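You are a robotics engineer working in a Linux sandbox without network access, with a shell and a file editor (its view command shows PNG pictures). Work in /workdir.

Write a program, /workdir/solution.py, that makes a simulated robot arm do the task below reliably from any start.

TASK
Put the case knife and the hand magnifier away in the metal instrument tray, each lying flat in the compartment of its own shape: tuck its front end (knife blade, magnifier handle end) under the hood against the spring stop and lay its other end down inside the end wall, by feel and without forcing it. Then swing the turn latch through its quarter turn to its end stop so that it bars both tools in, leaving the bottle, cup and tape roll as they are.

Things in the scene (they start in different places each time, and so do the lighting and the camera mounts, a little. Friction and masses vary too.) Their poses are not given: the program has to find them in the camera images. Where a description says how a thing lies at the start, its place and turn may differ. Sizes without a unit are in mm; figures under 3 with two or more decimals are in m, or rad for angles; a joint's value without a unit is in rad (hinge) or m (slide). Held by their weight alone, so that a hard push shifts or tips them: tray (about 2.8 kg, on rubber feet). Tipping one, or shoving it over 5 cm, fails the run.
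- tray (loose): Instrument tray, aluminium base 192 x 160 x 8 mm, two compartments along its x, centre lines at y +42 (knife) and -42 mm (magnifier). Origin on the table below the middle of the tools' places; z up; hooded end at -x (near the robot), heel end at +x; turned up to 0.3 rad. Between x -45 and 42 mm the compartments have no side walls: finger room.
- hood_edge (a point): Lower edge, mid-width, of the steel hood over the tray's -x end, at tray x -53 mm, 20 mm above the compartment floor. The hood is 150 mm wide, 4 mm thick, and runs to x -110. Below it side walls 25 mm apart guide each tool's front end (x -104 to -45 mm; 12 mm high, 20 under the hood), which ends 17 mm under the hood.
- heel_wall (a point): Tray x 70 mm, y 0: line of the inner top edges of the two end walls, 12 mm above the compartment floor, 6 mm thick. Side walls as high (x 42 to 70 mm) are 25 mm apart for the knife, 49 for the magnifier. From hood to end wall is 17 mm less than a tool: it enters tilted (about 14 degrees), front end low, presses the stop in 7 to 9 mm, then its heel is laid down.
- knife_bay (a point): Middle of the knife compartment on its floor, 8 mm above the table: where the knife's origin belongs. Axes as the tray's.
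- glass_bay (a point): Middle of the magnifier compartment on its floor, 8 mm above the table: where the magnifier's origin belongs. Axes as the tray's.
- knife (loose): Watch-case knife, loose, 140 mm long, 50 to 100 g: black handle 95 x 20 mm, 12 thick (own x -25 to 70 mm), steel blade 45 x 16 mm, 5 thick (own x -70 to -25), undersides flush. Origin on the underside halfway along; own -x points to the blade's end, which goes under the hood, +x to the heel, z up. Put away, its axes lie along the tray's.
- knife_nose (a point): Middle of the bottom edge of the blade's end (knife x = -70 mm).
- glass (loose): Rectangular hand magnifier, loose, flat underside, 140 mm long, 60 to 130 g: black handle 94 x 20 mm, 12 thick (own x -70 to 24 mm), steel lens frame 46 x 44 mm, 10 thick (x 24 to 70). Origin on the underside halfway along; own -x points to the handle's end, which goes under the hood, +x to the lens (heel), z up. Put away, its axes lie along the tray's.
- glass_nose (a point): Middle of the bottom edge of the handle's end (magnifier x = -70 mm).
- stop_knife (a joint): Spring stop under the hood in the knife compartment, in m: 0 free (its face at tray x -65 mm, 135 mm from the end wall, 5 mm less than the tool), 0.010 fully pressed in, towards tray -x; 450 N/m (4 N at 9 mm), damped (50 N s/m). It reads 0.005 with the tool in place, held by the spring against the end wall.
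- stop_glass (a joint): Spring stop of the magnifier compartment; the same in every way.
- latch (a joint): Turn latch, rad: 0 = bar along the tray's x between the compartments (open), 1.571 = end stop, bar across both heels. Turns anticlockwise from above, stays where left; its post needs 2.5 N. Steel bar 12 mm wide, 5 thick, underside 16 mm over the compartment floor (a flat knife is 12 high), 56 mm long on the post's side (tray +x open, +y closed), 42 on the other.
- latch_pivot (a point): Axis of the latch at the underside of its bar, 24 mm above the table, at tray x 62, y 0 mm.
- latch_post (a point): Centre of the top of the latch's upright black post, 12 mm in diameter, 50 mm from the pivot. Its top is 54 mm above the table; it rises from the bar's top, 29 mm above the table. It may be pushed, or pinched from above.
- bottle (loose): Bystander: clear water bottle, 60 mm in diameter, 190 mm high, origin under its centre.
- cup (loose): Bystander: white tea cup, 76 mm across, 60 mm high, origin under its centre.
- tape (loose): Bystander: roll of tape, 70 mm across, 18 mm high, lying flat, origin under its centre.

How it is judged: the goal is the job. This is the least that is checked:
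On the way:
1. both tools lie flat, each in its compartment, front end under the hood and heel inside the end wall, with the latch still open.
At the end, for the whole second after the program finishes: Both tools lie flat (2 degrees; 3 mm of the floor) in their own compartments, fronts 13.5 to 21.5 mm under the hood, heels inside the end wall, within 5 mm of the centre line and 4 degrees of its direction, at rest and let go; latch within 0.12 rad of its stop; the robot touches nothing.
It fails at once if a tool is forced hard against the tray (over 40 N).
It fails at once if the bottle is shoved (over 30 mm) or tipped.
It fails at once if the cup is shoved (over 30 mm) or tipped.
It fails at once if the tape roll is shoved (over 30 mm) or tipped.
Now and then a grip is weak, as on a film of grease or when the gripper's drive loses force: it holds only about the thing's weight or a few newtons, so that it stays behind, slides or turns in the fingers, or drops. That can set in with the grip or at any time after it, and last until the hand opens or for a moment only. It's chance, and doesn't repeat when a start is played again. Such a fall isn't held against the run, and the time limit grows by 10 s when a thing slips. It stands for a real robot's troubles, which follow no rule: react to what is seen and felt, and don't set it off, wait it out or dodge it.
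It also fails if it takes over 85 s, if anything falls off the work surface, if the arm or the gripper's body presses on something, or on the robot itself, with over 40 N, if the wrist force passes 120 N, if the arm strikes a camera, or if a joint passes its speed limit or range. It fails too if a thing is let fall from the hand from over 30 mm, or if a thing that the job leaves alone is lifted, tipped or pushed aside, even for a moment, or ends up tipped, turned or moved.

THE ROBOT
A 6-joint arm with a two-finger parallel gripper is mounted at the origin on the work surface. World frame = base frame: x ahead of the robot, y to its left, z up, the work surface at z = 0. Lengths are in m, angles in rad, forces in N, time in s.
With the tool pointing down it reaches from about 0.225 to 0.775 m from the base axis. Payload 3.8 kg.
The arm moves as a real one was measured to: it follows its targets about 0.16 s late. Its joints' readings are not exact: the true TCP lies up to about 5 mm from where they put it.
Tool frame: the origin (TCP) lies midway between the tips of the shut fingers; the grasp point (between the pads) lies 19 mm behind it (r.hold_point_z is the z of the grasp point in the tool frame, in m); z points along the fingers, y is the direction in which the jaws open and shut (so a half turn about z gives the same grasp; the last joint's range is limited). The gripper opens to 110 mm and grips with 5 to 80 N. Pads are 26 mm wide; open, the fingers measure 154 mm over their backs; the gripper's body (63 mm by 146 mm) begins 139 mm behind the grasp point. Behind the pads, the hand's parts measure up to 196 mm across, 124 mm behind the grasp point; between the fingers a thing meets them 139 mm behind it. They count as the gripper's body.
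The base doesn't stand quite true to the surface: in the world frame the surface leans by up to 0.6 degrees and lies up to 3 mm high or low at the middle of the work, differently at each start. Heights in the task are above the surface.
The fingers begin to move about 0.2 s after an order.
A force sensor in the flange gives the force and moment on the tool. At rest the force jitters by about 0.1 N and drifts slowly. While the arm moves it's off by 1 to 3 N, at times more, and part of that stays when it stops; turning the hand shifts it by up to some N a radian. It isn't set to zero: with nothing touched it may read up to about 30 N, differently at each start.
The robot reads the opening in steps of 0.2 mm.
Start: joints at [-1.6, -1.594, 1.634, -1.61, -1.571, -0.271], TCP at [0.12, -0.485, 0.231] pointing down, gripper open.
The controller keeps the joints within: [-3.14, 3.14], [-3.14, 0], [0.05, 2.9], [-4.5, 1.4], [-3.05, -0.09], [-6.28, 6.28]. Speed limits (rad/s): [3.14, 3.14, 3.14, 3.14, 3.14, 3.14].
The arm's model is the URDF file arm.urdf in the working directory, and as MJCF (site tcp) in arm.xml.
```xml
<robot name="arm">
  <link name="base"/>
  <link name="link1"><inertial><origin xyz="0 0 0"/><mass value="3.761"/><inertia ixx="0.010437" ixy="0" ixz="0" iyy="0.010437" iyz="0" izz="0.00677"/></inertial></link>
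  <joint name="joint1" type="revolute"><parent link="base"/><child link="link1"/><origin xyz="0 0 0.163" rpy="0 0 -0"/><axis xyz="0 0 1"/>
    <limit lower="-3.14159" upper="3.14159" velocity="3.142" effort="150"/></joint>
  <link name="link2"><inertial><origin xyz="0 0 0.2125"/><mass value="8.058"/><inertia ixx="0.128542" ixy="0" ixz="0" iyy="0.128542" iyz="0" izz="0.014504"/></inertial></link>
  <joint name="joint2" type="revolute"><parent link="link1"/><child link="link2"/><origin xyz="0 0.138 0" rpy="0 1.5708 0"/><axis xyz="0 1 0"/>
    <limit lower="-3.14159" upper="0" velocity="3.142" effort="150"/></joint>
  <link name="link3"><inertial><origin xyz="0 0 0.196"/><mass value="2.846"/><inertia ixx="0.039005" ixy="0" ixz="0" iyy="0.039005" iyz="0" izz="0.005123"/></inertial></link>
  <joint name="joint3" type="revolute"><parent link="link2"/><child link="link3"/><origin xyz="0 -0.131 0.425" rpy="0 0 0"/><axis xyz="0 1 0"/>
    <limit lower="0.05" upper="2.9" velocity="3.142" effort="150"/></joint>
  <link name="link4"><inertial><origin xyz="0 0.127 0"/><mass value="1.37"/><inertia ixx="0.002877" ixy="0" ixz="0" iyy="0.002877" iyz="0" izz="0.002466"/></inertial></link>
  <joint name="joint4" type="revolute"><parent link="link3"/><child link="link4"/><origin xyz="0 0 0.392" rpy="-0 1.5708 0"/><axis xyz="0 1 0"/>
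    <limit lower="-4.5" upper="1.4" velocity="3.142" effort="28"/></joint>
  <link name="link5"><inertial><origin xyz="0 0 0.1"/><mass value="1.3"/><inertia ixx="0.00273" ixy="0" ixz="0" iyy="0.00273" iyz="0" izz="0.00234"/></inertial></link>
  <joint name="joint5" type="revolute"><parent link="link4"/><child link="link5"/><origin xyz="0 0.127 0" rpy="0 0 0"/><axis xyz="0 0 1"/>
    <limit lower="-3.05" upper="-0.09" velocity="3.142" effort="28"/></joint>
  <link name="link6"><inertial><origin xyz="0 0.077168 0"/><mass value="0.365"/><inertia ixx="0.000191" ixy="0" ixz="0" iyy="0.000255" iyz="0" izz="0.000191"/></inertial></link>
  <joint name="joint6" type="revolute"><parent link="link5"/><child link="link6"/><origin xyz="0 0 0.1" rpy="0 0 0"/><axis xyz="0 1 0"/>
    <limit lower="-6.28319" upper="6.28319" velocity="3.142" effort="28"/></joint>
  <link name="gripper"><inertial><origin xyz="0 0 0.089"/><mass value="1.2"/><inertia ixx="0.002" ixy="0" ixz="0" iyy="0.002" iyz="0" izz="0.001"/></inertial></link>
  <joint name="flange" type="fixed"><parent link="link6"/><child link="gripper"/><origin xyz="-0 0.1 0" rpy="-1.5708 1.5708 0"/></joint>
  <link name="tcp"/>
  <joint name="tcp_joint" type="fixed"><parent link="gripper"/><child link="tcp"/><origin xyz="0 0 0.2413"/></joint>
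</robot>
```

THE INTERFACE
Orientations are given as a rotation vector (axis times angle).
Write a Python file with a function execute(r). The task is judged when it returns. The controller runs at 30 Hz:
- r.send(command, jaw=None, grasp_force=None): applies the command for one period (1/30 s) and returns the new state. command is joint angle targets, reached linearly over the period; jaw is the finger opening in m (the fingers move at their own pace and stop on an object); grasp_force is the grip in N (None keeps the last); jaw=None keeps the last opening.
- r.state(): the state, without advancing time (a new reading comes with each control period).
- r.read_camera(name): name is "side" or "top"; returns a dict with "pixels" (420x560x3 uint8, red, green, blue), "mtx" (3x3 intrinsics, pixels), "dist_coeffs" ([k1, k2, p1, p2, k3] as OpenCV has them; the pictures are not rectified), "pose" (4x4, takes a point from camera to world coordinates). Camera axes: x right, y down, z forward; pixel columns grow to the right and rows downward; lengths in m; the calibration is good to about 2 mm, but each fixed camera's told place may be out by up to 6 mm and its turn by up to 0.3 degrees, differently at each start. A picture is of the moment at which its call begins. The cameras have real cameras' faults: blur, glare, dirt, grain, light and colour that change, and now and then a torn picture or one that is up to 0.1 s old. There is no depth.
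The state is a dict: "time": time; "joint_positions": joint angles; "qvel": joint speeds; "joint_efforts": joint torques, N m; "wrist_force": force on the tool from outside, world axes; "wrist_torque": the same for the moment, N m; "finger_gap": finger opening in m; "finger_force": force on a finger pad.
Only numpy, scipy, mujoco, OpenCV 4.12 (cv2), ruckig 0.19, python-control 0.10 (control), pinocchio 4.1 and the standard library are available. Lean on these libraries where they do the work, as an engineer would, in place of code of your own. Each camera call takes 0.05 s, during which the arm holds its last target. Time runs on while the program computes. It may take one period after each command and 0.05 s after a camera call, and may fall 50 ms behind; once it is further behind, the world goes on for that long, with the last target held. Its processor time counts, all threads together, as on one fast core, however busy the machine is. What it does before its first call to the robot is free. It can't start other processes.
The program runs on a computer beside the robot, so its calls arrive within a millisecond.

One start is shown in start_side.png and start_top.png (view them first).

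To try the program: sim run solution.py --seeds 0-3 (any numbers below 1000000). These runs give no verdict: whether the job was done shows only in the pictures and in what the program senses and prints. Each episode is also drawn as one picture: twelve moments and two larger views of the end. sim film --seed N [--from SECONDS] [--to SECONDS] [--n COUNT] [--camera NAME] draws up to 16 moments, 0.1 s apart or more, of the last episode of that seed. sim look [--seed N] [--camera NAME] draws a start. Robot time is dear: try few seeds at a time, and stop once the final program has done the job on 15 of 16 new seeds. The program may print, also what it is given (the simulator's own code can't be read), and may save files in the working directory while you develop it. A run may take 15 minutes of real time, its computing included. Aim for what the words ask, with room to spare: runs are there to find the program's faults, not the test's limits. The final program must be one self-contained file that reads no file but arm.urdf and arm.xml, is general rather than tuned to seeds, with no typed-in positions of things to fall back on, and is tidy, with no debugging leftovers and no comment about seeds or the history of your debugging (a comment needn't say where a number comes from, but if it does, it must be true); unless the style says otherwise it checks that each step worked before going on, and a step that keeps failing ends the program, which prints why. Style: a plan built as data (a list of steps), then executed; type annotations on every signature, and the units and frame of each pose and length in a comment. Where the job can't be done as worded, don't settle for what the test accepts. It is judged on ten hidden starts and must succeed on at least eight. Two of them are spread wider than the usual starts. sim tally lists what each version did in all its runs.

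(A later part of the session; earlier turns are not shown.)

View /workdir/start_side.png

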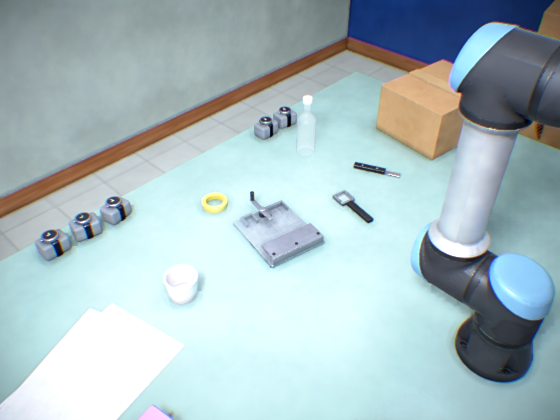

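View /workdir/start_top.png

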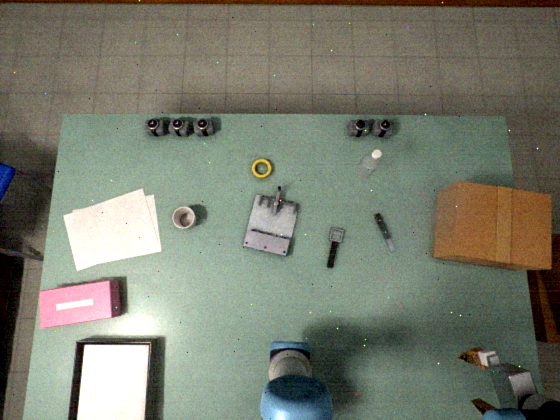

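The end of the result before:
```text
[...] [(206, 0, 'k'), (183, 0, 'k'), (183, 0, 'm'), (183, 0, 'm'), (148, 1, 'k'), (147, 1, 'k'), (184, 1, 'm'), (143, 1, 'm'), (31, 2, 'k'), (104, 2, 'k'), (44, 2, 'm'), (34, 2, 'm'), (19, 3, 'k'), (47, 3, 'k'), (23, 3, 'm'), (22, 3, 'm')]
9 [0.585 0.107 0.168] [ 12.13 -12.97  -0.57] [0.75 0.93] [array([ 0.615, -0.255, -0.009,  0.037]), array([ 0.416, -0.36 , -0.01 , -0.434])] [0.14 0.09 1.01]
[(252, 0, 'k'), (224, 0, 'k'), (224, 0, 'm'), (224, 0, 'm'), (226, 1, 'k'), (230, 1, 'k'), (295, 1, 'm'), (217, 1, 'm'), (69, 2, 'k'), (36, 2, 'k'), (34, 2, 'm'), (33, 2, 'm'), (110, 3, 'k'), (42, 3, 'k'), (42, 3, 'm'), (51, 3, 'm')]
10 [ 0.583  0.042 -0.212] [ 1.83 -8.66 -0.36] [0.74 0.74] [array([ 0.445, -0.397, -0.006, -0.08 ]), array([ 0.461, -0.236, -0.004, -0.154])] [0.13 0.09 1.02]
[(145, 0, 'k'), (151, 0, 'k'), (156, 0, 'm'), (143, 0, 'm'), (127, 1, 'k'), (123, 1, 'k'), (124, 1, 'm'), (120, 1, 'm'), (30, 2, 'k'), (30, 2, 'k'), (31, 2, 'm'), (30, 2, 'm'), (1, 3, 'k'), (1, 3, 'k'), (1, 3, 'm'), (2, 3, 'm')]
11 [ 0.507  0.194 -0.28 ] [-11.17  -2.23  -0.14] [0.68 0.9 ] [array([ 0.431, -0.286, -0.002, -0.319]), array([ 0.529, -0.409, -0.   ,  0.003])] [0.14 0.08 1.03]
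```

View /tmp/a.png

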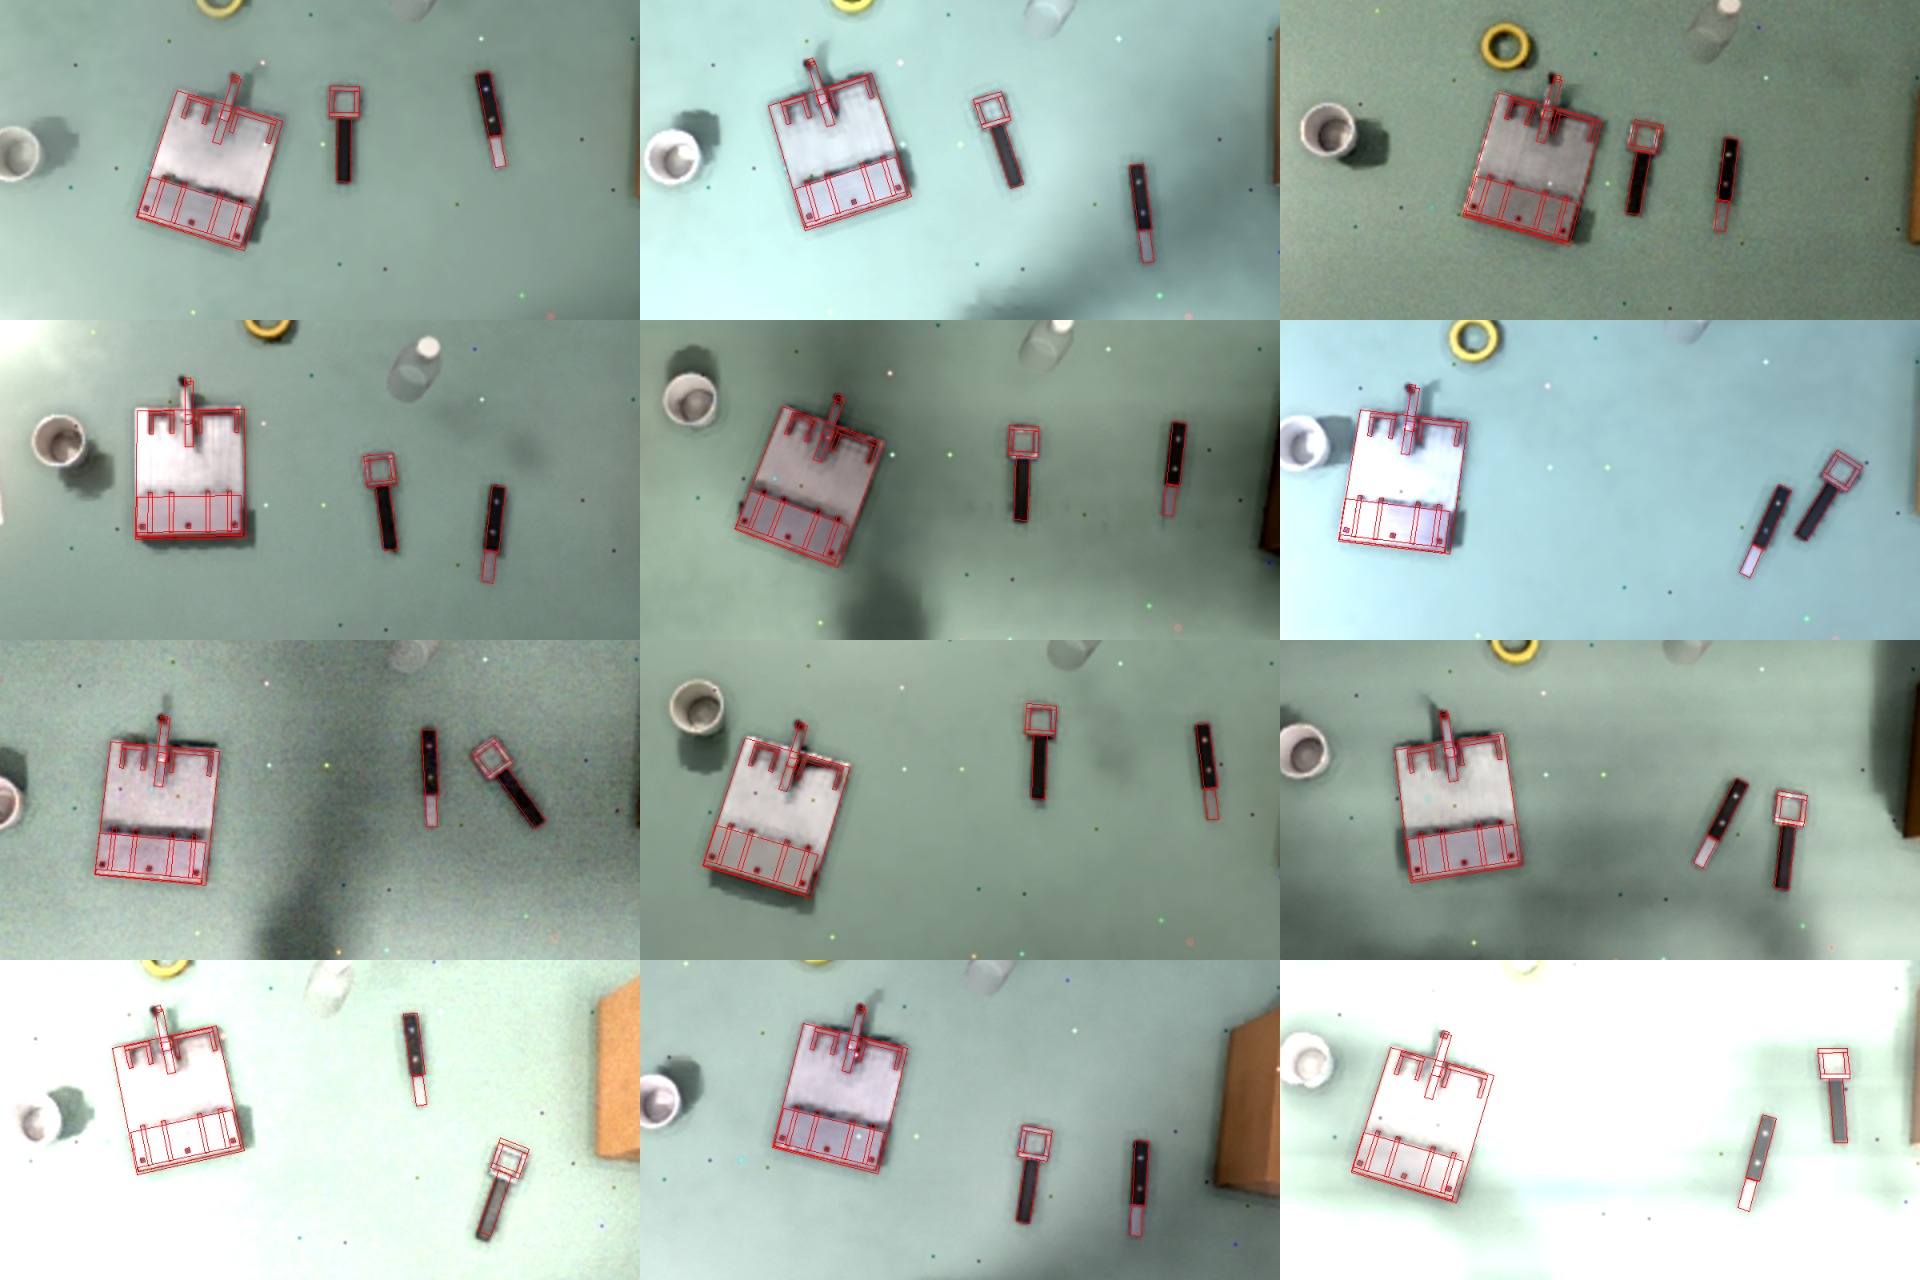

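```bash
cd /workdir; cat > src/2_arm.py <<'E'

# ----------------------------------------------------------------------------------------- arm

TCP_IN_HAND = frame(roll=np.pi)
LAG_TICKS = 5  # periods by which the arm follows its targets


@dataclass(frozen=True)
class Pace:
    speed: float  # m/s; turns go at 5 rad for each m
    acceleration: float  # m/s^2


FAST, CARRY, NEAR = Pace(0.5, 1.4), Pace(0.3, 0.7), Pace(0.12, 0.5)


class Arm:
    """Moves the hand frame in the world and reads the force sensor."""

    def __init__(self, robot: Any) -> None:
        self.robot = robot
        self.model = mujoco.MjModel.from_xml_path("arm.xml")
        self.data = mujoco.MjData(self.model)
        self.state = robot.state()
        self.joints = np.array(self.state["joint_positions"])  # last targets, rad
        self.target = self.forward(self.joints)  # last hand pose ordered
        self.jaw: float | None = None  # m
        self.grip: float | None = None  # N
        self.forces: deque[Array] = deque([np.array(self.state["wrist_force"])], maxlen=4)
        self.zero = self.forces[0]  # N, world: the reading with nothing touched

    def forward(self, joints: Array) -> Array:
        """Hand pose at some joint angles (rad)."""
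        self.data.qpos[:] = joints
        mujoco.mj_kinematics(self.model, self.data)
        site, pose = self.data.site("tcp"), np.eye(4)
        pose[:3, :3], pose[:3, 3] = site.xmat.reshape(3, 3), site.xpos
        return pose @ TCP_IN_HAND

    def inverse(self, pose: Array) -> Array:
        """Joint angles (rad), near the last targets, for a hand pose."""
        joints, jacobian = self.joints.copy(), np.zeros((6, 6))
        for _ in range(12):
            now = self.forward(joints)
            error = np.r_[pose[:3, 3] - now[:3, 3], Rotation.from_matrix(pose[:3, :3] @ now[:3, :3].T).as_rotvec()]
            if np.abs(error).max() < 1e-5:
                low, high = self.model.jnt_range.T
                if np.all((low < joints) & (joints < high)) and np.abs(joints - self.joints).max() < 2.9 * DT:
                    return joints
                break
            mujoco.mj_comPos(self.model, self.data)
            mujoco.mj_jacSite(self.model, self.data, jacobian[:3], jacobian[3:], self.data.site("tcp").id)
            joints += np.linalg.solve(jacobian, error)
        raise StepFailed(f"the hand cannot go on to {np.round(pose[:3, 3], 3)}")

    @property
    def pose(self) -> Array:
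        """Hand pose by the joints' readings."""
        return self.forward(self.state["joint_positions"])

    @property
    def gap(self) -> float:
        """Finger opening, m."""
        return float(self.state["finger_gap"])

    @property
    def force(self) -> Array:
        """Force on the hand since the last tare: N, world axes."""
        return self.forces[-1] - self.zero

    def tick(self, pose: Array | None = None) -> None:
        """One control period towards a hand pose, or holding the last."""
        if pose is not None:
            self.joints, self.target = self.inverse(pose), pose
        self.state = self.robot.send(self.joints, jaw=self.jaw, grasp_force=self.grip)
        self.forces.append(np.array(self.state["wrist_force"]))
        LOG.append((TAG[0],self.state,self.target,self.pose,self.jaw,self.zero)) #DBG

    def wait(self, seconds: float) -> None:
        for _ in range(round(seconds / DT)):
            self.tick()

    def tare(self) -> None:
        """Let the arm come to rest and take the force then as zero."""
        self.wait((LAG_TICKS + self.forces.maxlen) * DT)
        self.zero = np.mean(self.forces, 0)

    def order_jaw(self, opening: float, grip: float) -> None:
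        """Set the opening (m) and grip (N) that go out with the next periods."""
        self.jaw, self.grip = opening, grip

    def move_jaw(self, opening: float, grip: float) -> float:
        """Move the fingers until they stop; returns the gap (m)."""
        self.order_jaw(opening, grip)
        self.wait(0.2)
        gaps: deque[float] = deque(maxlen=4)
        for _ in range(90):
            self.tick()
            gaps.append(self.gap)
            if len(gaps) == gaps.maxlen and np.ptp(gaps) < 0.1 * MM:
                break
        return self.gap

    def move(self, *poses: Array, pace: Pace, until: Callable[[], bool] | None = None,
             blend: float = 15 * MM) -> bool:
        """Go through hand poses, rounding corners within `blend` (m); True if `until` cut it short."""
        scale = np.array([1, 1, 1, 5, 5, 5])
        planner, order, output = Ruckig(6, DT), InputParameter(6), OutputParameter(6)
        order.synchronization = Synchronization.Phase
        order.max_velocity, order.max_acceleration = pace.speed * scale, pace.acceleration * scale
        order.max_jerk = 12 * pace.acceleration * scale
        order.current_position = coordinates(self.target)
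        for pose in poses:
            goal = coordinates(pose)
            order.target_position = goal
            while True:
                arrived = planner.update(order, output) != Result.Working
                output.pass_to_input(order)
                self.tick(frame(*output.new_position))
                if until is not None and until():
                    return True
                if arrived or (pose is not poses[-1] and np.abs((goal - output.new_position) / scale).max() < blend):
                    break
        return False

E
cat > dbg_head.py <<'E'
LOG=[];TAG=[''];PICS=[]
E
cat > exp1.py <<'E'
import pickle
def look(r,n):
    fr={c:[r.read_camera(c) for _ in range(n)] for c in ('top','side')}
    return [View(np.median([f['pixels'] for f in F],0).astype('f4'),np.array(F[0]['mtx']),np.array(F[0]['dist_coeffs']),np.array(F[0]['pose'])) for F in fr.values()]
def execute(r):
  try:
    a=Arm(r); print(coordinates(a.target))
    V=look(r,5); R=search_tray(V); S=[tray_from_screws(v,R) for v in V]
    tray=frame(*np.average([coordinates(s[0]) for s in S],0,[.6,.4]))
    V=[replace(v,pose=frame(*(apply(tray,SCREWS[1])-apply(s[0],SCREWS[1])))@v.pose) for v,s in zip(V,S)]
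    F=find_tools(V,tray_scene(tray),TOOLS,False); print(r.state()['time'])
    T=lambda x,y,z,yaw=0: tray@frame(x*MM,y*MM,z*MM,yaw)
    TAG[0]='go'; a.order_jaw(.044,5)
    a.move(T(112,0,200,np.pi/2),T(112,0,40,np.pi/2),pace=FAST,blend=.1); a.tare()
    TAG[0]='post'; print('post',a.move_jaw(0,5),tray[:3,:3].T@a.force); a.wait(.5); print(a.gap)
    TAG[0]='open'; a.move_jaw(.036,5)
    TAG[0]='go2'; a.move(T(112,0,70,np.pi/2),T(62,0,70),T(62,0,36),pace=CARRY); a.tare()
    TAG[0]='touch'; a.move(T(62,0,8),pace=Pace(.01,.3),until=lambda:a.force[2]>3)
    p=a.pose; print('z',coordinates(between(tray,p))); TAG[0]='back'; a.tick(p); a.wait(.6)
    z=between(tray,p)[2,3]/MM
    a.move(T(62,0,z+3),pace=NEAR); a.tare()
    TAG[0]='bar'; print('bar',a.move_jaw(0,5),tray[:3,:3].T@a.force)
    f=(tray[:3,:3].T@a.force)[1]
    TAG[0]='sweep'; a.move(T(62,np.sign(f)*((a.gap-.012)/2/MM+1.5),z+3),pace=Pace(.005,.3),until=lambda:np.linalg.norm(a.force)>12); a.wait(.5)
    TAG[0]='open'; a.move_jaw(.036,5); a.move(T(62,0,90),pace=NEAR)
  finally:
    pickle.dump(LOG,open('data/log.pkl','wb'))
E
cat src/0_head.py dbg_head.py src/1_vision.py src/2_arm.py exp1.py > t.py; sim run t.py --seeds 0
cat > pl.py <<'E'
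import pickle,sys,numpy as np
L=pickle.load(open(sys.argv[1],'rb')); np.set_printoptions(suppress=True,linewidth=200,precision=2,floatmode='fixed')
for tag,s,t,p,j,z in L:
    if tag in sys.argv[2:]: print(tag,'%.2f'%s['time'],t[:3,3]*1e3,(p[:3,3]-t[:3,3])*1e3,'F',t[:3,:3].T@(s['wrist_force']-z),'gap %.1f ff %.1f'%(s['finger_gap']*1e3,s['finger_force']))
E
python3 pl.py data/log.pkl post touch back bar sweep
```

```text
seed 0: ran (14.37 s, 0.57 s of it while the program computed)
  peaks (forces smoothed over 0.04 s; joint_speed as a share of its limit): {'wrist_N': 10.14, 'joint_speed': 0.67}
  printed:
    [ 1.19733139e-01 -4.85450527e-01  2.31099346e-01  1.81260098e+00
     -4.52322316e-06 -1.11873379e-06]
    [(235, 0, 'k'), (238, 0, 'k'), (281, 0, 'm'), (228, 0, 'm'), (247, 1, 'k'), (220, 1, 'k'), (221, 1, 'm'), (221, 1, 'm'), (33, 2, 'k'), (88, 2, 'k'), (46, 2, 'm'), (36, 2, 'm'), (36, 3, 'k'), (24, 3, 'k'), (21, 3, 'm'), (22, 3, 'm')]
    1.0667
    post 0.01062 [ 9.48686697  0.84391627 -3.23723117]
    0.01062
    z [ 6.21521160e-02  1.79336570e-05  2.35423457e-02 -2.81031089e-06
     -4.63291370e-04  4.66700386e-05]
    bar 0.016107 [0.13303929 3.743059   0.42927528]
seed 0 drawn, picture: /workdir/pics/film_13_0.png
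1 run
post 3.30 [620.80  60.30  40.00] [-0.06 -0.01  0.16] F [ 0.12 -0.08  0.27] gap 44.1 ff 0.0
post 3.33 [620.80  60.30  40.00] [-0.04 -0.00  0.11] F [ 0.16 -0.01  0.30] gap 44.1 ff 0.0
post 3.37 [620.80  60.30  40.00] [-0.03 -0.00  0.07] F [-0.23  0.04  0.54] gap 44.1 ff 0.0
post 3.40 [620.80  60.30  40.00] [-0.02 -0.00  0.05] F [0.06 0.01 0.45] gap 44.1 ff 0.0
post 3.43 [620.80  60.30  40.00] [-0.01  0.00  0.03] F [0.09 0.03 0.36] gap 44.1 ff 0.0
post 3.47 [620.80  60.30  40.00] [-0.01  0.00  0.02] F [0.18 0.30 0.18] gap 44.1 ff 0.0
post 3.50 [620.80  60.30  40.00] [-0.00  0.00  0.01] F [0.27 0.01 0.43] gap 39.3 ff 0.0
post 3.53 [620.80  60.30  40.00] [-0.00  0.00  0.01] F [0.32 0.04 0.42] gap 29.9 ff 0.0
post 3.57 [620.80  60.30  40.00] [ 0.00 -0.01  0.01] F [0.06 0.06 0.53] gap 18.1 ff 0.0
post 3.60 [620.80  60.30  40.00] [ 0.52 -0.17  0.19] F [ 0.18 -9.50 -2.45] gap 11.7 ff 5.0
post 3.63 [620.80  60.30  40.00] [ 1.03 -0.37  0.44] F [ 0.28 -9.75 -3.88] gap 10.6 ff 5.0
post 3.67 [620.80  60.30  40.00] [ 1.09 -0.41  0.45] F [ 0.72 -9.63 -3.55] gap 10.6 ff 5.0
post 3.70 [620.80  60.30  40.00] [ 1.08 -0.41  0.42] F [ 0.80 -9.41 -3.16] gap 10.6 ff 5.0
post 3.73 [620.80  60.30  40.00] [ 1.08 -0.41  0.42] F [ 0.84 -9.49 -3.24] gap 10.6 ff 5.0
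post 3.77 [620.80  60.30  40.00] [ 1.09 -0.41  0.42] F [ 0.80 -9.40 -3.09] gap 10.6 ff 5.0
post 3.80 [620.80  60.30  40.00] [ 1.09 -0.41  0.42] F [ 0.80 -9.43 -3.22] gap 10.6 ff 5.0
post 3.83 [620.80  60.30  40.00] [ 1.09 -0.41  0.42] F [ 0.57 -9.31 -3.00] gap 10.6 ff 5.0
post 3.87 [620.80  60.30  40.00] [ 1.09 -0.41  0.42] F [ 0.67 -9.43 -3.22] gap 10.6 ff 5.0
post 3.90 [620.80  60.30  40.00] [ 1.09 -0.41  0.42] F [ 0.55 -9.55 -3.22] gap 10.6 ff 5.0
post 3.93 [620.80  60.30  40.00] [ 1.09 -0.41  0.42] F [ 0.71 -9.38 -3.52] gap 10.6 ff 5.0
post 3.97 [620.80  60.30  40.00] [ 1.09 -0.41  0.42] F [ 0.75 -9.46 -3.20] gap 10.6 ff 5.0
post 4.00 [620.80  60.30  40.00] [ 1.09 -0.41  0.42] F [ 0.85 -9.18 -3.25] gap 10.6 ff 5.0
post 4.03 [620.80  60.30  40.00] [ 1.09 -0.41  0.42] F [ 0.82 -9.23 -2.97] gap 10.6 ff 5.0
post 4.07 [620.80  60.30  40.00] [ 1.09 -0.41  0.42] F [ 0.90 -9.41 -2.75] gap 10.6 ff 5.0
post 4.10 [620.80  60.30  40.00] [ 1.09 -0.41  0.42] F [ 0.59 -9.40 -3.07] gap 10.6 ff 5.0
post 4.13 [620.80  60.30  40.00] [ 1.09 -0.41  0.42] F [ 0.56 -9.64 -2.79] gap 10.6 ff 5.0
post 4.17 [620.80  60.30  40.00] [ 1.09 -0.41  0.42] F [ 0.65 -9.24 -3.10] gap 10.6 ff 5.0
post 4.20 [620.80  60.30  40.00] [ 1.09 -0.41  0.42] F [ 0.84 -9.36 -2.97] gap 10.6 ff 5.0
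post 4.23 [620.80  60.30  40.00] [ 1.09 -0.41  0.42] F [ 0.75 -9.58 -3.15] gap 10.6 ff 5.0
touch 7.30 [573.00  74.96  35.98] [ 0.00 -0.01  0.11] F [ 0.22 -0.07 -0.10] gap 35.9 ff 0.0
touch 7.33 [573.00  74.96  35.83] [ 0.00 -0.00  0.23] F [ 0.06 -0.09 -0.19] gap 35.9 ff 0.0
touch 7.37 [573.00  74.96  35.53] [ 0.00 -0.00  0.50] F [ 0.08 -0.01 -0.10] gap 35.9 ff 0.0
touch 7.40 [573.00  74.96  35.19] [ 0.01 -0.00  0.78] F [ 0.25 -0.25  0.20] gap 35.9 ff 0.0
touch 7.43 [573.00  74.96  34.86] [ 0.02 -0.00  1.01] F [ 0.22 -0.12  0.09] gap 35.9 ff 0.0
touch 7.47 [573.00  74.96  34.53] [0.02 0.00 1.18] F [ 0.24 -0.34  0.02] gap 35.9 ff 0.0
touch 7.50 [573.00  74.96  34.19] [ 0.03 -0.01  1.30] F [ 0.39 -0.33  0.11] gap 35.9 ff 0.0
touch 7.53 [573.00  74.96  33.86] [ 0.02 -0.00  1.37] F [ 0.33  0.05 -0.07] gap 35.9 ff 0.0
touch 7.57 [573.00  74.96  33.53] [0.02 0.00 1.42] F [ 0.38 -0.02 -0.06] gap 35.9 ff 0.0
touch 7.60 [573.00  74.96  33.19] [0.01 0.00 1.45] F [ 0.30 -0.09 -0.14] gap 35.9 ff 0.0
touch 7.63 [573.00  74.96  32.86] [0.01 0.00 1.47] F [ 0.30 -0.13 -0.04] gap 35.9 ff 0.0
touch 7.67 [573.00  74.96  32.53] [0.01 0.00 1.48] F [ 0.19  0.02 -0.54] gap 35.9 ff 0.0
touch 7.70 [573.00  74.96  32.19] [0.01 0.00 1.50] F [ 0.21 -0.03 -0.15] gap 35.9 ff 0.0
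touch 7.73 [573.00  74.96  31.86] [ 0.00 -0.00  1.50] F [0.19 0.25 0.06] gap 35.9 ff 0.0
touch 7.77 [573.00  74.96  31.53] [ 0.00 -0.00  1.50] F [ 0.27  0.04 -0.06] gap 35.9 ff 0.0
touch 7.80 [573.00  74.96  31.19] [ 0.00 -0.00  1.51] F [ 0.45  0.36 -0.09] gap 35.9 ff 0.0
touch 7.83 [573.00  74.96  30.86] [ 0.00 -0.00  1.51] F [0.18 0.01 0.14] gap 35.9 ff 0.0
touch 7.87 [573.00  74.96  30.53] [0.01 0.00 1.51] F [ 0.40 -0.08  0.15] gap 35.9 ff 0.0
touch 7.90 [573.00  74.96  30.19] [0.00 0.00 1.51] F [0.14 0.22 0.08] gap 35.9 ff 0.0
touch 7.93 [573.00  74.96  29.86] [-0.00  0.00  1.51] F [0.36 0.36 0.01] gap 35.9 ff 0.0
touch 7.97 [573.00  74.96  29.53] [-0.00  0.00  1.51] F [ 0.21 -0.24 -0.08] gap 35.9 ff 0.0
touch 8.00 [573.00  74.96  29.19] [0.00 0.00 1.51] F [ 0.07 -0.20  0.03] gap 35.9 ff 0.0
touch 8.03 [573.00  74.96  28.86] [0.00 0.00 1.51] F [ 0.18 -0.49 -0.10] gap 35.9 ff 0.0
touch 8.07 [573.00  74.96  28.53] [-0.01  0.00  1.50] F [0.06 0.05 0.12] gap 35.9 ff 0.0
touch 8.10 [573.00  74.96  28.19] [0.00 0.00 1.51] F [0.42 0.29 0.29] gap 35.9 ff 0.0
touch 8.13 [573.00  74.96  27.86] [-0.00  0.01  1.51] F [ 0.38 -0.24 -0.29] gap 35.9 ff 0.0
touch 8.17 [573.00  74.96  27.53] [0.00 0.00 1.51] F [-0.04 -0.23  0.11] gap 35.9 ff 0.0
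touch 8.20 [573.00  74.96  27.19] [-0.00 -0.01  1.51] F [ 0.15 -0.17  0.06] gap 35.9 ff 0.0
touch 8.23 [573.00  74.96  26.86] [-0.00  0.00  1.51] F [ 0.25 -0.15  0.41] gap 35.9 ff 0.0
touch 8.27 [573.00  74.96  26.53] [0.00 0.00 1.51] F [ 0.12 -0.06  0.05] gap 35.9 ff 0.0
touch 8.30 [573.00  74.96  26.19] [0.00 0.00 1.51] F [ 0.46 -0.26  0.04] gap 35.9 ff 0.0
touch 8.33 [573.00  74.96  25.86] [ 0.00 -0.00  1.51] F [ 0.44 -0.93  0.30] gap 35.9 ff 0.0
touch 8.37 [573.00  74.96  25.53] [0.00 0.00 1.51] F [ 0.15 -0.77  0.01] gap 35.9 ff 0.0
touch 8.40 [573.00  74.96  25.19] [-0.00  0.01  1.50] F [ 0.13 -0.58  0.31] gap 35.9 ff 0.0
touch 8.43 [573.00  74.96  24.86] [ 0.00 -0.00  1.51] F [-0.11 -0.74  0.22] gap 35.9 ff 0.0
touch 8.47 [573.00  74.96  24.53] [ 0.00 -0.00  1.51] F [-0.17 -0.48  0.28] gap 35.9 ff 0.0
touch 8.50 [573.00  74.96  24.19] [0.00 0.00 1.51] F [ 0.32 -0.08  0.18] gap 35.9 ff 0.0
touch 8.53 [573.00  74.96  23.86] [0.00 0.00 1.51] F [0.05 0.01 0.32] gap 35.9 ff 0.2
touch 8.57 [573.00  74.96  23.53] [ 0.02 -0.00  1.53] F [ 0.32 -0.16  0.53] gap 35.9 ff 0.3
touch 8.60 [573.00  74.96  23.19] [ 0.04 -0.00  1.55] F [ 0.21 -0.42  0.95] gap 35.9 ff 0.5
touch 8.63 [573.00  74.96  22.86] [ 0.06 -0.01  1.58] F [ 0.29 -0.68  0.89] gap 35.9 ff 0.7
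touch 8.67 [573.00  74.96  22.53] [ 0.09 -0.01  1.61] F [ 0.03 -0.72  1.57] gap 35.9 ff 0.9
touch 8.70 [573.00  74.96  22.19] [ 0.12 -0.02  1.65] F [ 0.04 -0.45  2.38] gap 35.9 ff 1.1
touch 8.73 [573.00  74.96  21.86] [ 0.15 -0.03  1.68] F [ 0.25 -0.16  3.10] gap 35.9 ff 1.4
back 8.77 [573.15  74.93  23.54] [ 0.03 -0.00 -0.29] F [ 0.14 -0.21  3.26] gap 35.9 ff 1.7
back 8.80 [573.15  74.93  23.54] [-0.27  0.09 -0.68] F [-3.15 -0.21  0.06] gap 35.9 ff 1.7
back 8.83 [573.15  74.93  23.54] [-0.55  0.16 -0.86] F [-3.69 -0.32  0.56] gap 35.9 ff 1.8
back 8.87 [573.15  74.93  23.54] [-0.56  0.18 -0.76] F [-3.42 -0.27  0.50] gap 35.9 ff 1.7
back 8.90 [573.15  74.93  23.54] [-0.51  0.17 -0.60] F [-3.18 -0.40  0.35] gap 35.9 ff 1.6
back 8.93 [573.15  74.93  23.54] [-0.46  0.17 -0.47] F [-3.32 -0.40  0.25] gap 35.9 ff 1.5
back 8.97 [573.15  74.93  23.54] [-0.44  0.16 -0.38] F [-2.94 -0.60  0.38] gap 35.9 ff 1.5
back 9.00 [573.15  74.93  23.54] [-0.43  0.15 -0.33] F [-2.77 -0.44  0.09] gap 35.9 ff 1.4
back 9.03 [573.15  74.93  23.54] [-0.41  0.15 -0.29] F [-2.59 -0.44  0.27] gap 35.9 ff 1.4
back 9.07 [573.15  74.93  23.54] [-0.41  0.15 -0.26] F [-2.67 -0.53 -0.23] gap 35.9 ff 1.4
back 9.10 [573.15  74.93  23.54] [-0.40  0.15 -0.24] F [-2.81 -0.21 -0.02] gap 35.9 ff 1.4
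back 9.13 [573.15  74.93  23.54] [-0.40  0.14 -0.23] F [-2.71 -0.37 -0.02] gap 35.9 ff 1.4
back 9.17 [573.15  74.93  23.54] [-0.40  0.14 -0.22] F [-2.64 -0.44 -0.02] gap 35.9 ff 1.4
back 9.20 [573.15  74.93  23.54] [-0.40  0.14 -0.22] F [-2.64 -0.44 -0.21] gap 35.9 ff 1.4
back 9.23 [573.15  74.93  23.54] [-0.40  0.14 -0.22] F [-2.72 -0.45 -0.12] gap 35.9 ff 1.4
back 9.27 [573.15  74.93  23.54] [-0.40  0.14 -0.21] F [-2.39 -0.31 -0.00] gap 35.9 ff 1.4
back 9.30 [573.15  74.93  23.54] [-0.39  0.14 -0.21] F [-2.56 -0.48 -0.07] gap 35.9 ff 1.3
back 9.33 [573.15  74.93  23.54] [-0.40  0.14 -0.21] F [-2.68 -0.31 -0.09] gap 35.9 ff 1.3
back 9.37 [573.15  74.93  23.54] [-0.39  0.14 -0.21] F [-2.37 -0.49 -0.21] gap 35.9 ff 1.3
back 9.40 [573.15  74.93  23.58] [-0.40  0.14 -0.25] F [-2.38 -0.45 -0.16] gap 35.9 ff 1.3
back 9.43 [573.14  74.93  23.84] [-0.38  0.14 -0.50] F [-2.42 -0.57 -0.10] gap 35.9 ff 1.3
back 9.47 [573.10  74.94  24.44] [-0.35  0.13 -1.09] F [-2.48 -0.56 -0.11] gap 35.9 ff 1.3
back 9.50 [573.07  74.94  25.22] [-0.34  0.13 -1.79] F [-2.69 -0.50 -0.54] gap 35.9 ff 1.3
back 9.53 [573.03  74.95  25.94] [-0.35  0.12 -2.35] F [-1.88 -0.44 -0.99] gap 35.9 ff 1.2
back 9.57 [573.01  74.95  26.40] [-0.31  0.11 -2.46] F [-1.63 -0.46 -0.56] gap 35.9 ff 0.9
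back 9.60 [573.00  74.96  26.54] [-0.08  0.04 -2.01] F [ 0.51 -0.51  1.58] gap 35.9 ff 0.5
back 9.63 [573.00  74.96  26.54] [ 0.05  0.00 -1.44] F [ 0.34 -0.35  0.44] gap 35.9 ff 0.3
back 9.67 [573.00  74.96  26.54] [ 0.07  0.01 -1.00] F [-0.14 -0.89  0.19] gap 35.9 ff 0.1
back 9.70 [573.00  74.96  26.54] [ 0.07  0.00 -0.68] F [ 0.13 -0.60 -0.20] gap 35.9 ff 0.0
back 9.73 [573.00  74.96  26.54] [ 0.06  0.00 -0.45] F [ 0.08 -0.51 -0.49] gap 35.9 ff 0.0
back 9.77 [573.00  74.96  26.54] [ 0.05 -0.00 -0.30] F [-0.17 -0.54 -0.26] gap 35.9 ff 0.0
back 9.80 [573.00  74.96  26.54] [ 0.03  0.00 -0.20] F [ 0.11 -0.40 -0.53] gap 35.9 ff 0.0
back 9.83 [573.00  74.96  26.54] [ 0.04  0.00 -0.12] F [ 0.17 -0.73 -0.25] gap 35.9 ff 0.0
back 9.87 [573.00  74.96  26.54] [ 0.04  0.00 -0.08] F [ 0.09 -0.66 -0.62] gap 35.9 ff 0.0
back 9.90 [573.00  74.96  26.54] [ 0.02  0.00 -0.05] F [-0.01 -0.43 -0.50] gap 35.9 ff 0.0
back 9.93 [573.00  74.96  26.54] [ 0.01 -0.00 -0.04] F [-0.08 -0.56 -0.49] gap 35.9 ff 0.0
bar 9.97 [573.00  74.96  26.54] [ 0.00 -0.01 -0.03] F [-0.07 -0.19 -0.23] gap 35.9 ff 0.0
bar 10.00 [573.00  74.96  26.54] [ 0.01  0.00 -0.02] F [ 0.29 -0.05  0.10] gap 35.9 ff 0.0
bar 10.03 [573.00  74.96  26.54] [ 0.00  0.00 -0.02] F [ 0.22  0.05 -0.06] gap 35.9 ff 0.0
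bar 10.07 [573.00  74.96  26.54] [ 0.01  0.00 -0.01] F [ 0.19 -0.22  0.25] gap 35.9 ff 0.0
bar 10.10 [573.00  74.96  26.54] [ 0.00 -0.00 -0.02] F [ 0.10 -0.21  0.20] gap 35.9 ff 0.0
bar 10.13 [573.00  74.96  26.54] [ 0.00  0.00 -0.01] F [ 0.36 -0.20  0.04] gap 35.9 ff 0.0
bar 10.17 [573.00  74.96  26.54] [ 0.00  0.00 -0.01] F [-0.13 -0.07  0.21] gap 31.3 ff 0.0
bar 10.20 [573.00  74.96  26.54] [-0.00  0.01 -0.01] F [ 0.15 -0.17  0.19] gap 21.8 ff 0.0
bar 10.23 [573.00  74.96  26.54] [0.15 0.46 0.04] F [-1.08  5.15  0.52] gap 16.3 ff 5.3
bar 10.27 [573.00  74.96  26.54] [0.17 0.52 0.08] F [0.19 4.12 0.22] gap 16.1 ff 5.8
bar 10.30 [573.00  74.96  26.54] [0.16 0.52 0.08] F [0.40 3.71 0.49] gap 16.1 ff 5.8
bar 10.33 [573.00  74.96  26.54] [0.16 0.53 0.08] F [0.42 3.91 0.18] gap 16.1 ff 5.8
bar 10.37 [573.00  74.96  26.54] [0.16 0.53 0.09] F [0.13 3.74 0.43] gap 16.1 ff 5.8
sweep 10.40 [573.01  74.98  26.54] [0.15 0.51 0.08] F [0.33 3.79 0.29] gap 16.1 ff 5.8
sweep 10.43 [573.04  75.10  26.54] [0.11 0.38 0.08] F [0.52 3.58 0.21] gap 16.1 ff 5.8
sweep 10.47 [573.10  75.27  26.54] [0.07 0.22 0.09] F [0.53 3.93 0.56] gap 16.1 ff 5.8
sweep 10.50 [573.15  75.44  26.54] [0.02 0.08 0.09] F [0.42 3.57 0.54] gap 16.1 ff 5.8
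sweep 10.53 [573.20  75.60  26.54] [-0.02 -0.06  0.08] F [0.43 3.11 0.35] gap 16.1 ff 5.8
sweep 10.57 [573.25  75.77  26.54] [-0.06 -0.18  0.08] F [0.19 2.24 0.47] gap 16.1 ff 5.8
sweep 10.60 [573.30  75.94  26.54] [-0.09 -0.29  0.07] F [0.54 2.06 0.95] gap 16.1 ff 5.8
sweep 10.63 [573.35  76.10  26.54] [-0.11 -0.41  0.08] F [0.34 1.10 0.97] gap 16.1 ff 5.8
sweep 10.67 [573.40  76.27  26.54] [-0.15 -0.51  0.07] F [0.33 0.66 1.03] gap 16.1 ff 5.8
sweep 10.70 [573.45  76.44  26.54] [-0.17 -0.62  0.06] F [ 0.32 -0.00  1.03] gap 16.1 ff 5.8
sweep 10.73 [573.50  76.60  26.54] [-0.20 -0.72  0.05] F [-0.03 -0.96  0.80] gap 16.1 ff 5.8
sweep 10.77 [573.56  76.77  26.54] [-0.23 -0.83  0.05] F [-0.36 -1.58  1.49] gap 16.1 ff 5.8
sweep 10.80 [573.61  76.94  26.54] [-0.26 -0.93  0.04] F [-0.39 -2.48  1.28] gap 16.1 ff 5.8
sweep 10.83 [573.66  77.10  26.54] [-0.29 -1.04  0.03] F [-0.48 -3.31  1.57] gap 16.3 ff 5.8
sweep 10.87 [573.71  77.27  26.54] [-0.31 -1.15  0.03] F [-0.49 -3.94  1.72] gap 16.3 ff 5.8
sweep 10.90 [573.76  77.44  26.54] [-0.34 -1.25  0.02] F [-0.48 -4.54  2.03] gap 16.3 ff 5.8
sweep 10.93 [573.81  77.60  26.54] [-0.37 -1.36  0.01] F [-0.33 -5.59  1.18] gap 16.3 ff 5.6
sweep 10.97 [573.86  77.77  26.54] [-0.40 -1.42 -0.01] F [-0.63 -5.69  1.69] gap 16.5 ff 5.3
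sweep 11.00 [573.91  77.94  26.54] [-0.42 -1.52 -0.02] F [-0.45 -6.41  1.52] gap 16.5 ff 5.3
sweep 11.03 [573.96  78.10  26.54] [-0.44 -1.63 -0.02] F [-0.80 -7.46  2.03] gap 16.6 ff 5.3
sweep 11.07 [574.01  78.26  26.54] [-0.47 -1.72 -0.03] F [-0.85 -7.83  1.96] gap 16.6 ff 5.3
sweep 11.10 [574.04  78.35  26.54] [-0.47 -1.74 -0.03] F [-0.82 -9.01  2.11] gap 16.8 ff 5.3
sweep 11.13 [574.04  78.35  26.54] [-0.44 -1.67 -0.04] F [-0.82 -9.55  2.01] gap 16.8 ff 5.3
sweep 11.17 [574.04  78.35  26.54] [-0.41 -1.58 -0.04] F [-1.48 -9.39  2.19] gap 17.0 ff 5.3
sweep 11.20 [574.04  78.35  26.54] [-0.38 -1.51 -0.04] F [-1.17 -9.38  2.17] gap 17.2 ff 5.3
sweep 11.23 [574.04  78.35  26.54] [-0.36 -1.45 -0.05] F [-1.17 -9.31  2.12] gap 17.2 ff 5.3
sweep 11.27 [574.04  78.35  26.54] [-0.35 -1.42 -0.05] F [-1.28 -9.64  2.25] gap 17.3 ff 5.3
sweep 11.30 [574.04  78.35  26.54] [-0.35 -1.39 -0.06] F [-1.22 -9.83  2.31] gap 17.3 ff 5.3
sweep 11.33 [574.04  78.35  26.54] [-0.34 -1.37 -0.05] F [-1.35 -9.86  2.21] gap 17.3 ff 5.3
sweep 11.37 [574.04  78.35  26.54] [-0.33 -1.36 -0.05] F [-1.51 -9.87  2.30] gap 17.3 ff 5.3
sweep 11.40 [574.04  78.35  26.54] [-0.33 -1.35 -0.06] F [-1.40 -9.99  2.52] gap 17.5 ff 5.3
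sweep 11.43 [574.04  78.35  26.54] [-0.33 -1.35 -0.05] F [-1.36 -9.50  2.26] gap 17.5 ff 5.3
sweep 11.47 [574.04  78.35  26.54] [-0.32 -1.35 -0.05] F [-1.51 -9.86  2.10] gap 17.5 ff 5.3
sweep 11.50 [574.04  78.35  26.54] [-0.33 -1.35 -0.05] F [-1.46 -9.74  2.08] gap 17.5 ff 5.3
sweep 11.53 [574.04  78.35  26.54] [-0.33 -1.34 -0.05] F [ -1.45 -10.00   2.58] gap 17.5 ff 5.3
sweep 11.57 [574.04  78.35  26.54] [-0.33 -1.34 -0.05] F [-1.29 -9.76  2.28] gap 17.5 ff 5.3
sweep 11.60 [574.04  78.35  26.54] [-0.32 -1.34 -0.05] F [-1.44 -9.92  2.17] gap 17.5 ff 5.3
sweep 11.63 [574.04  78.35  26.54] [-0.32 -1.34 -0.05] F [ -1.44 -10.05   2.45] gap 17.5 ff 5.3
```

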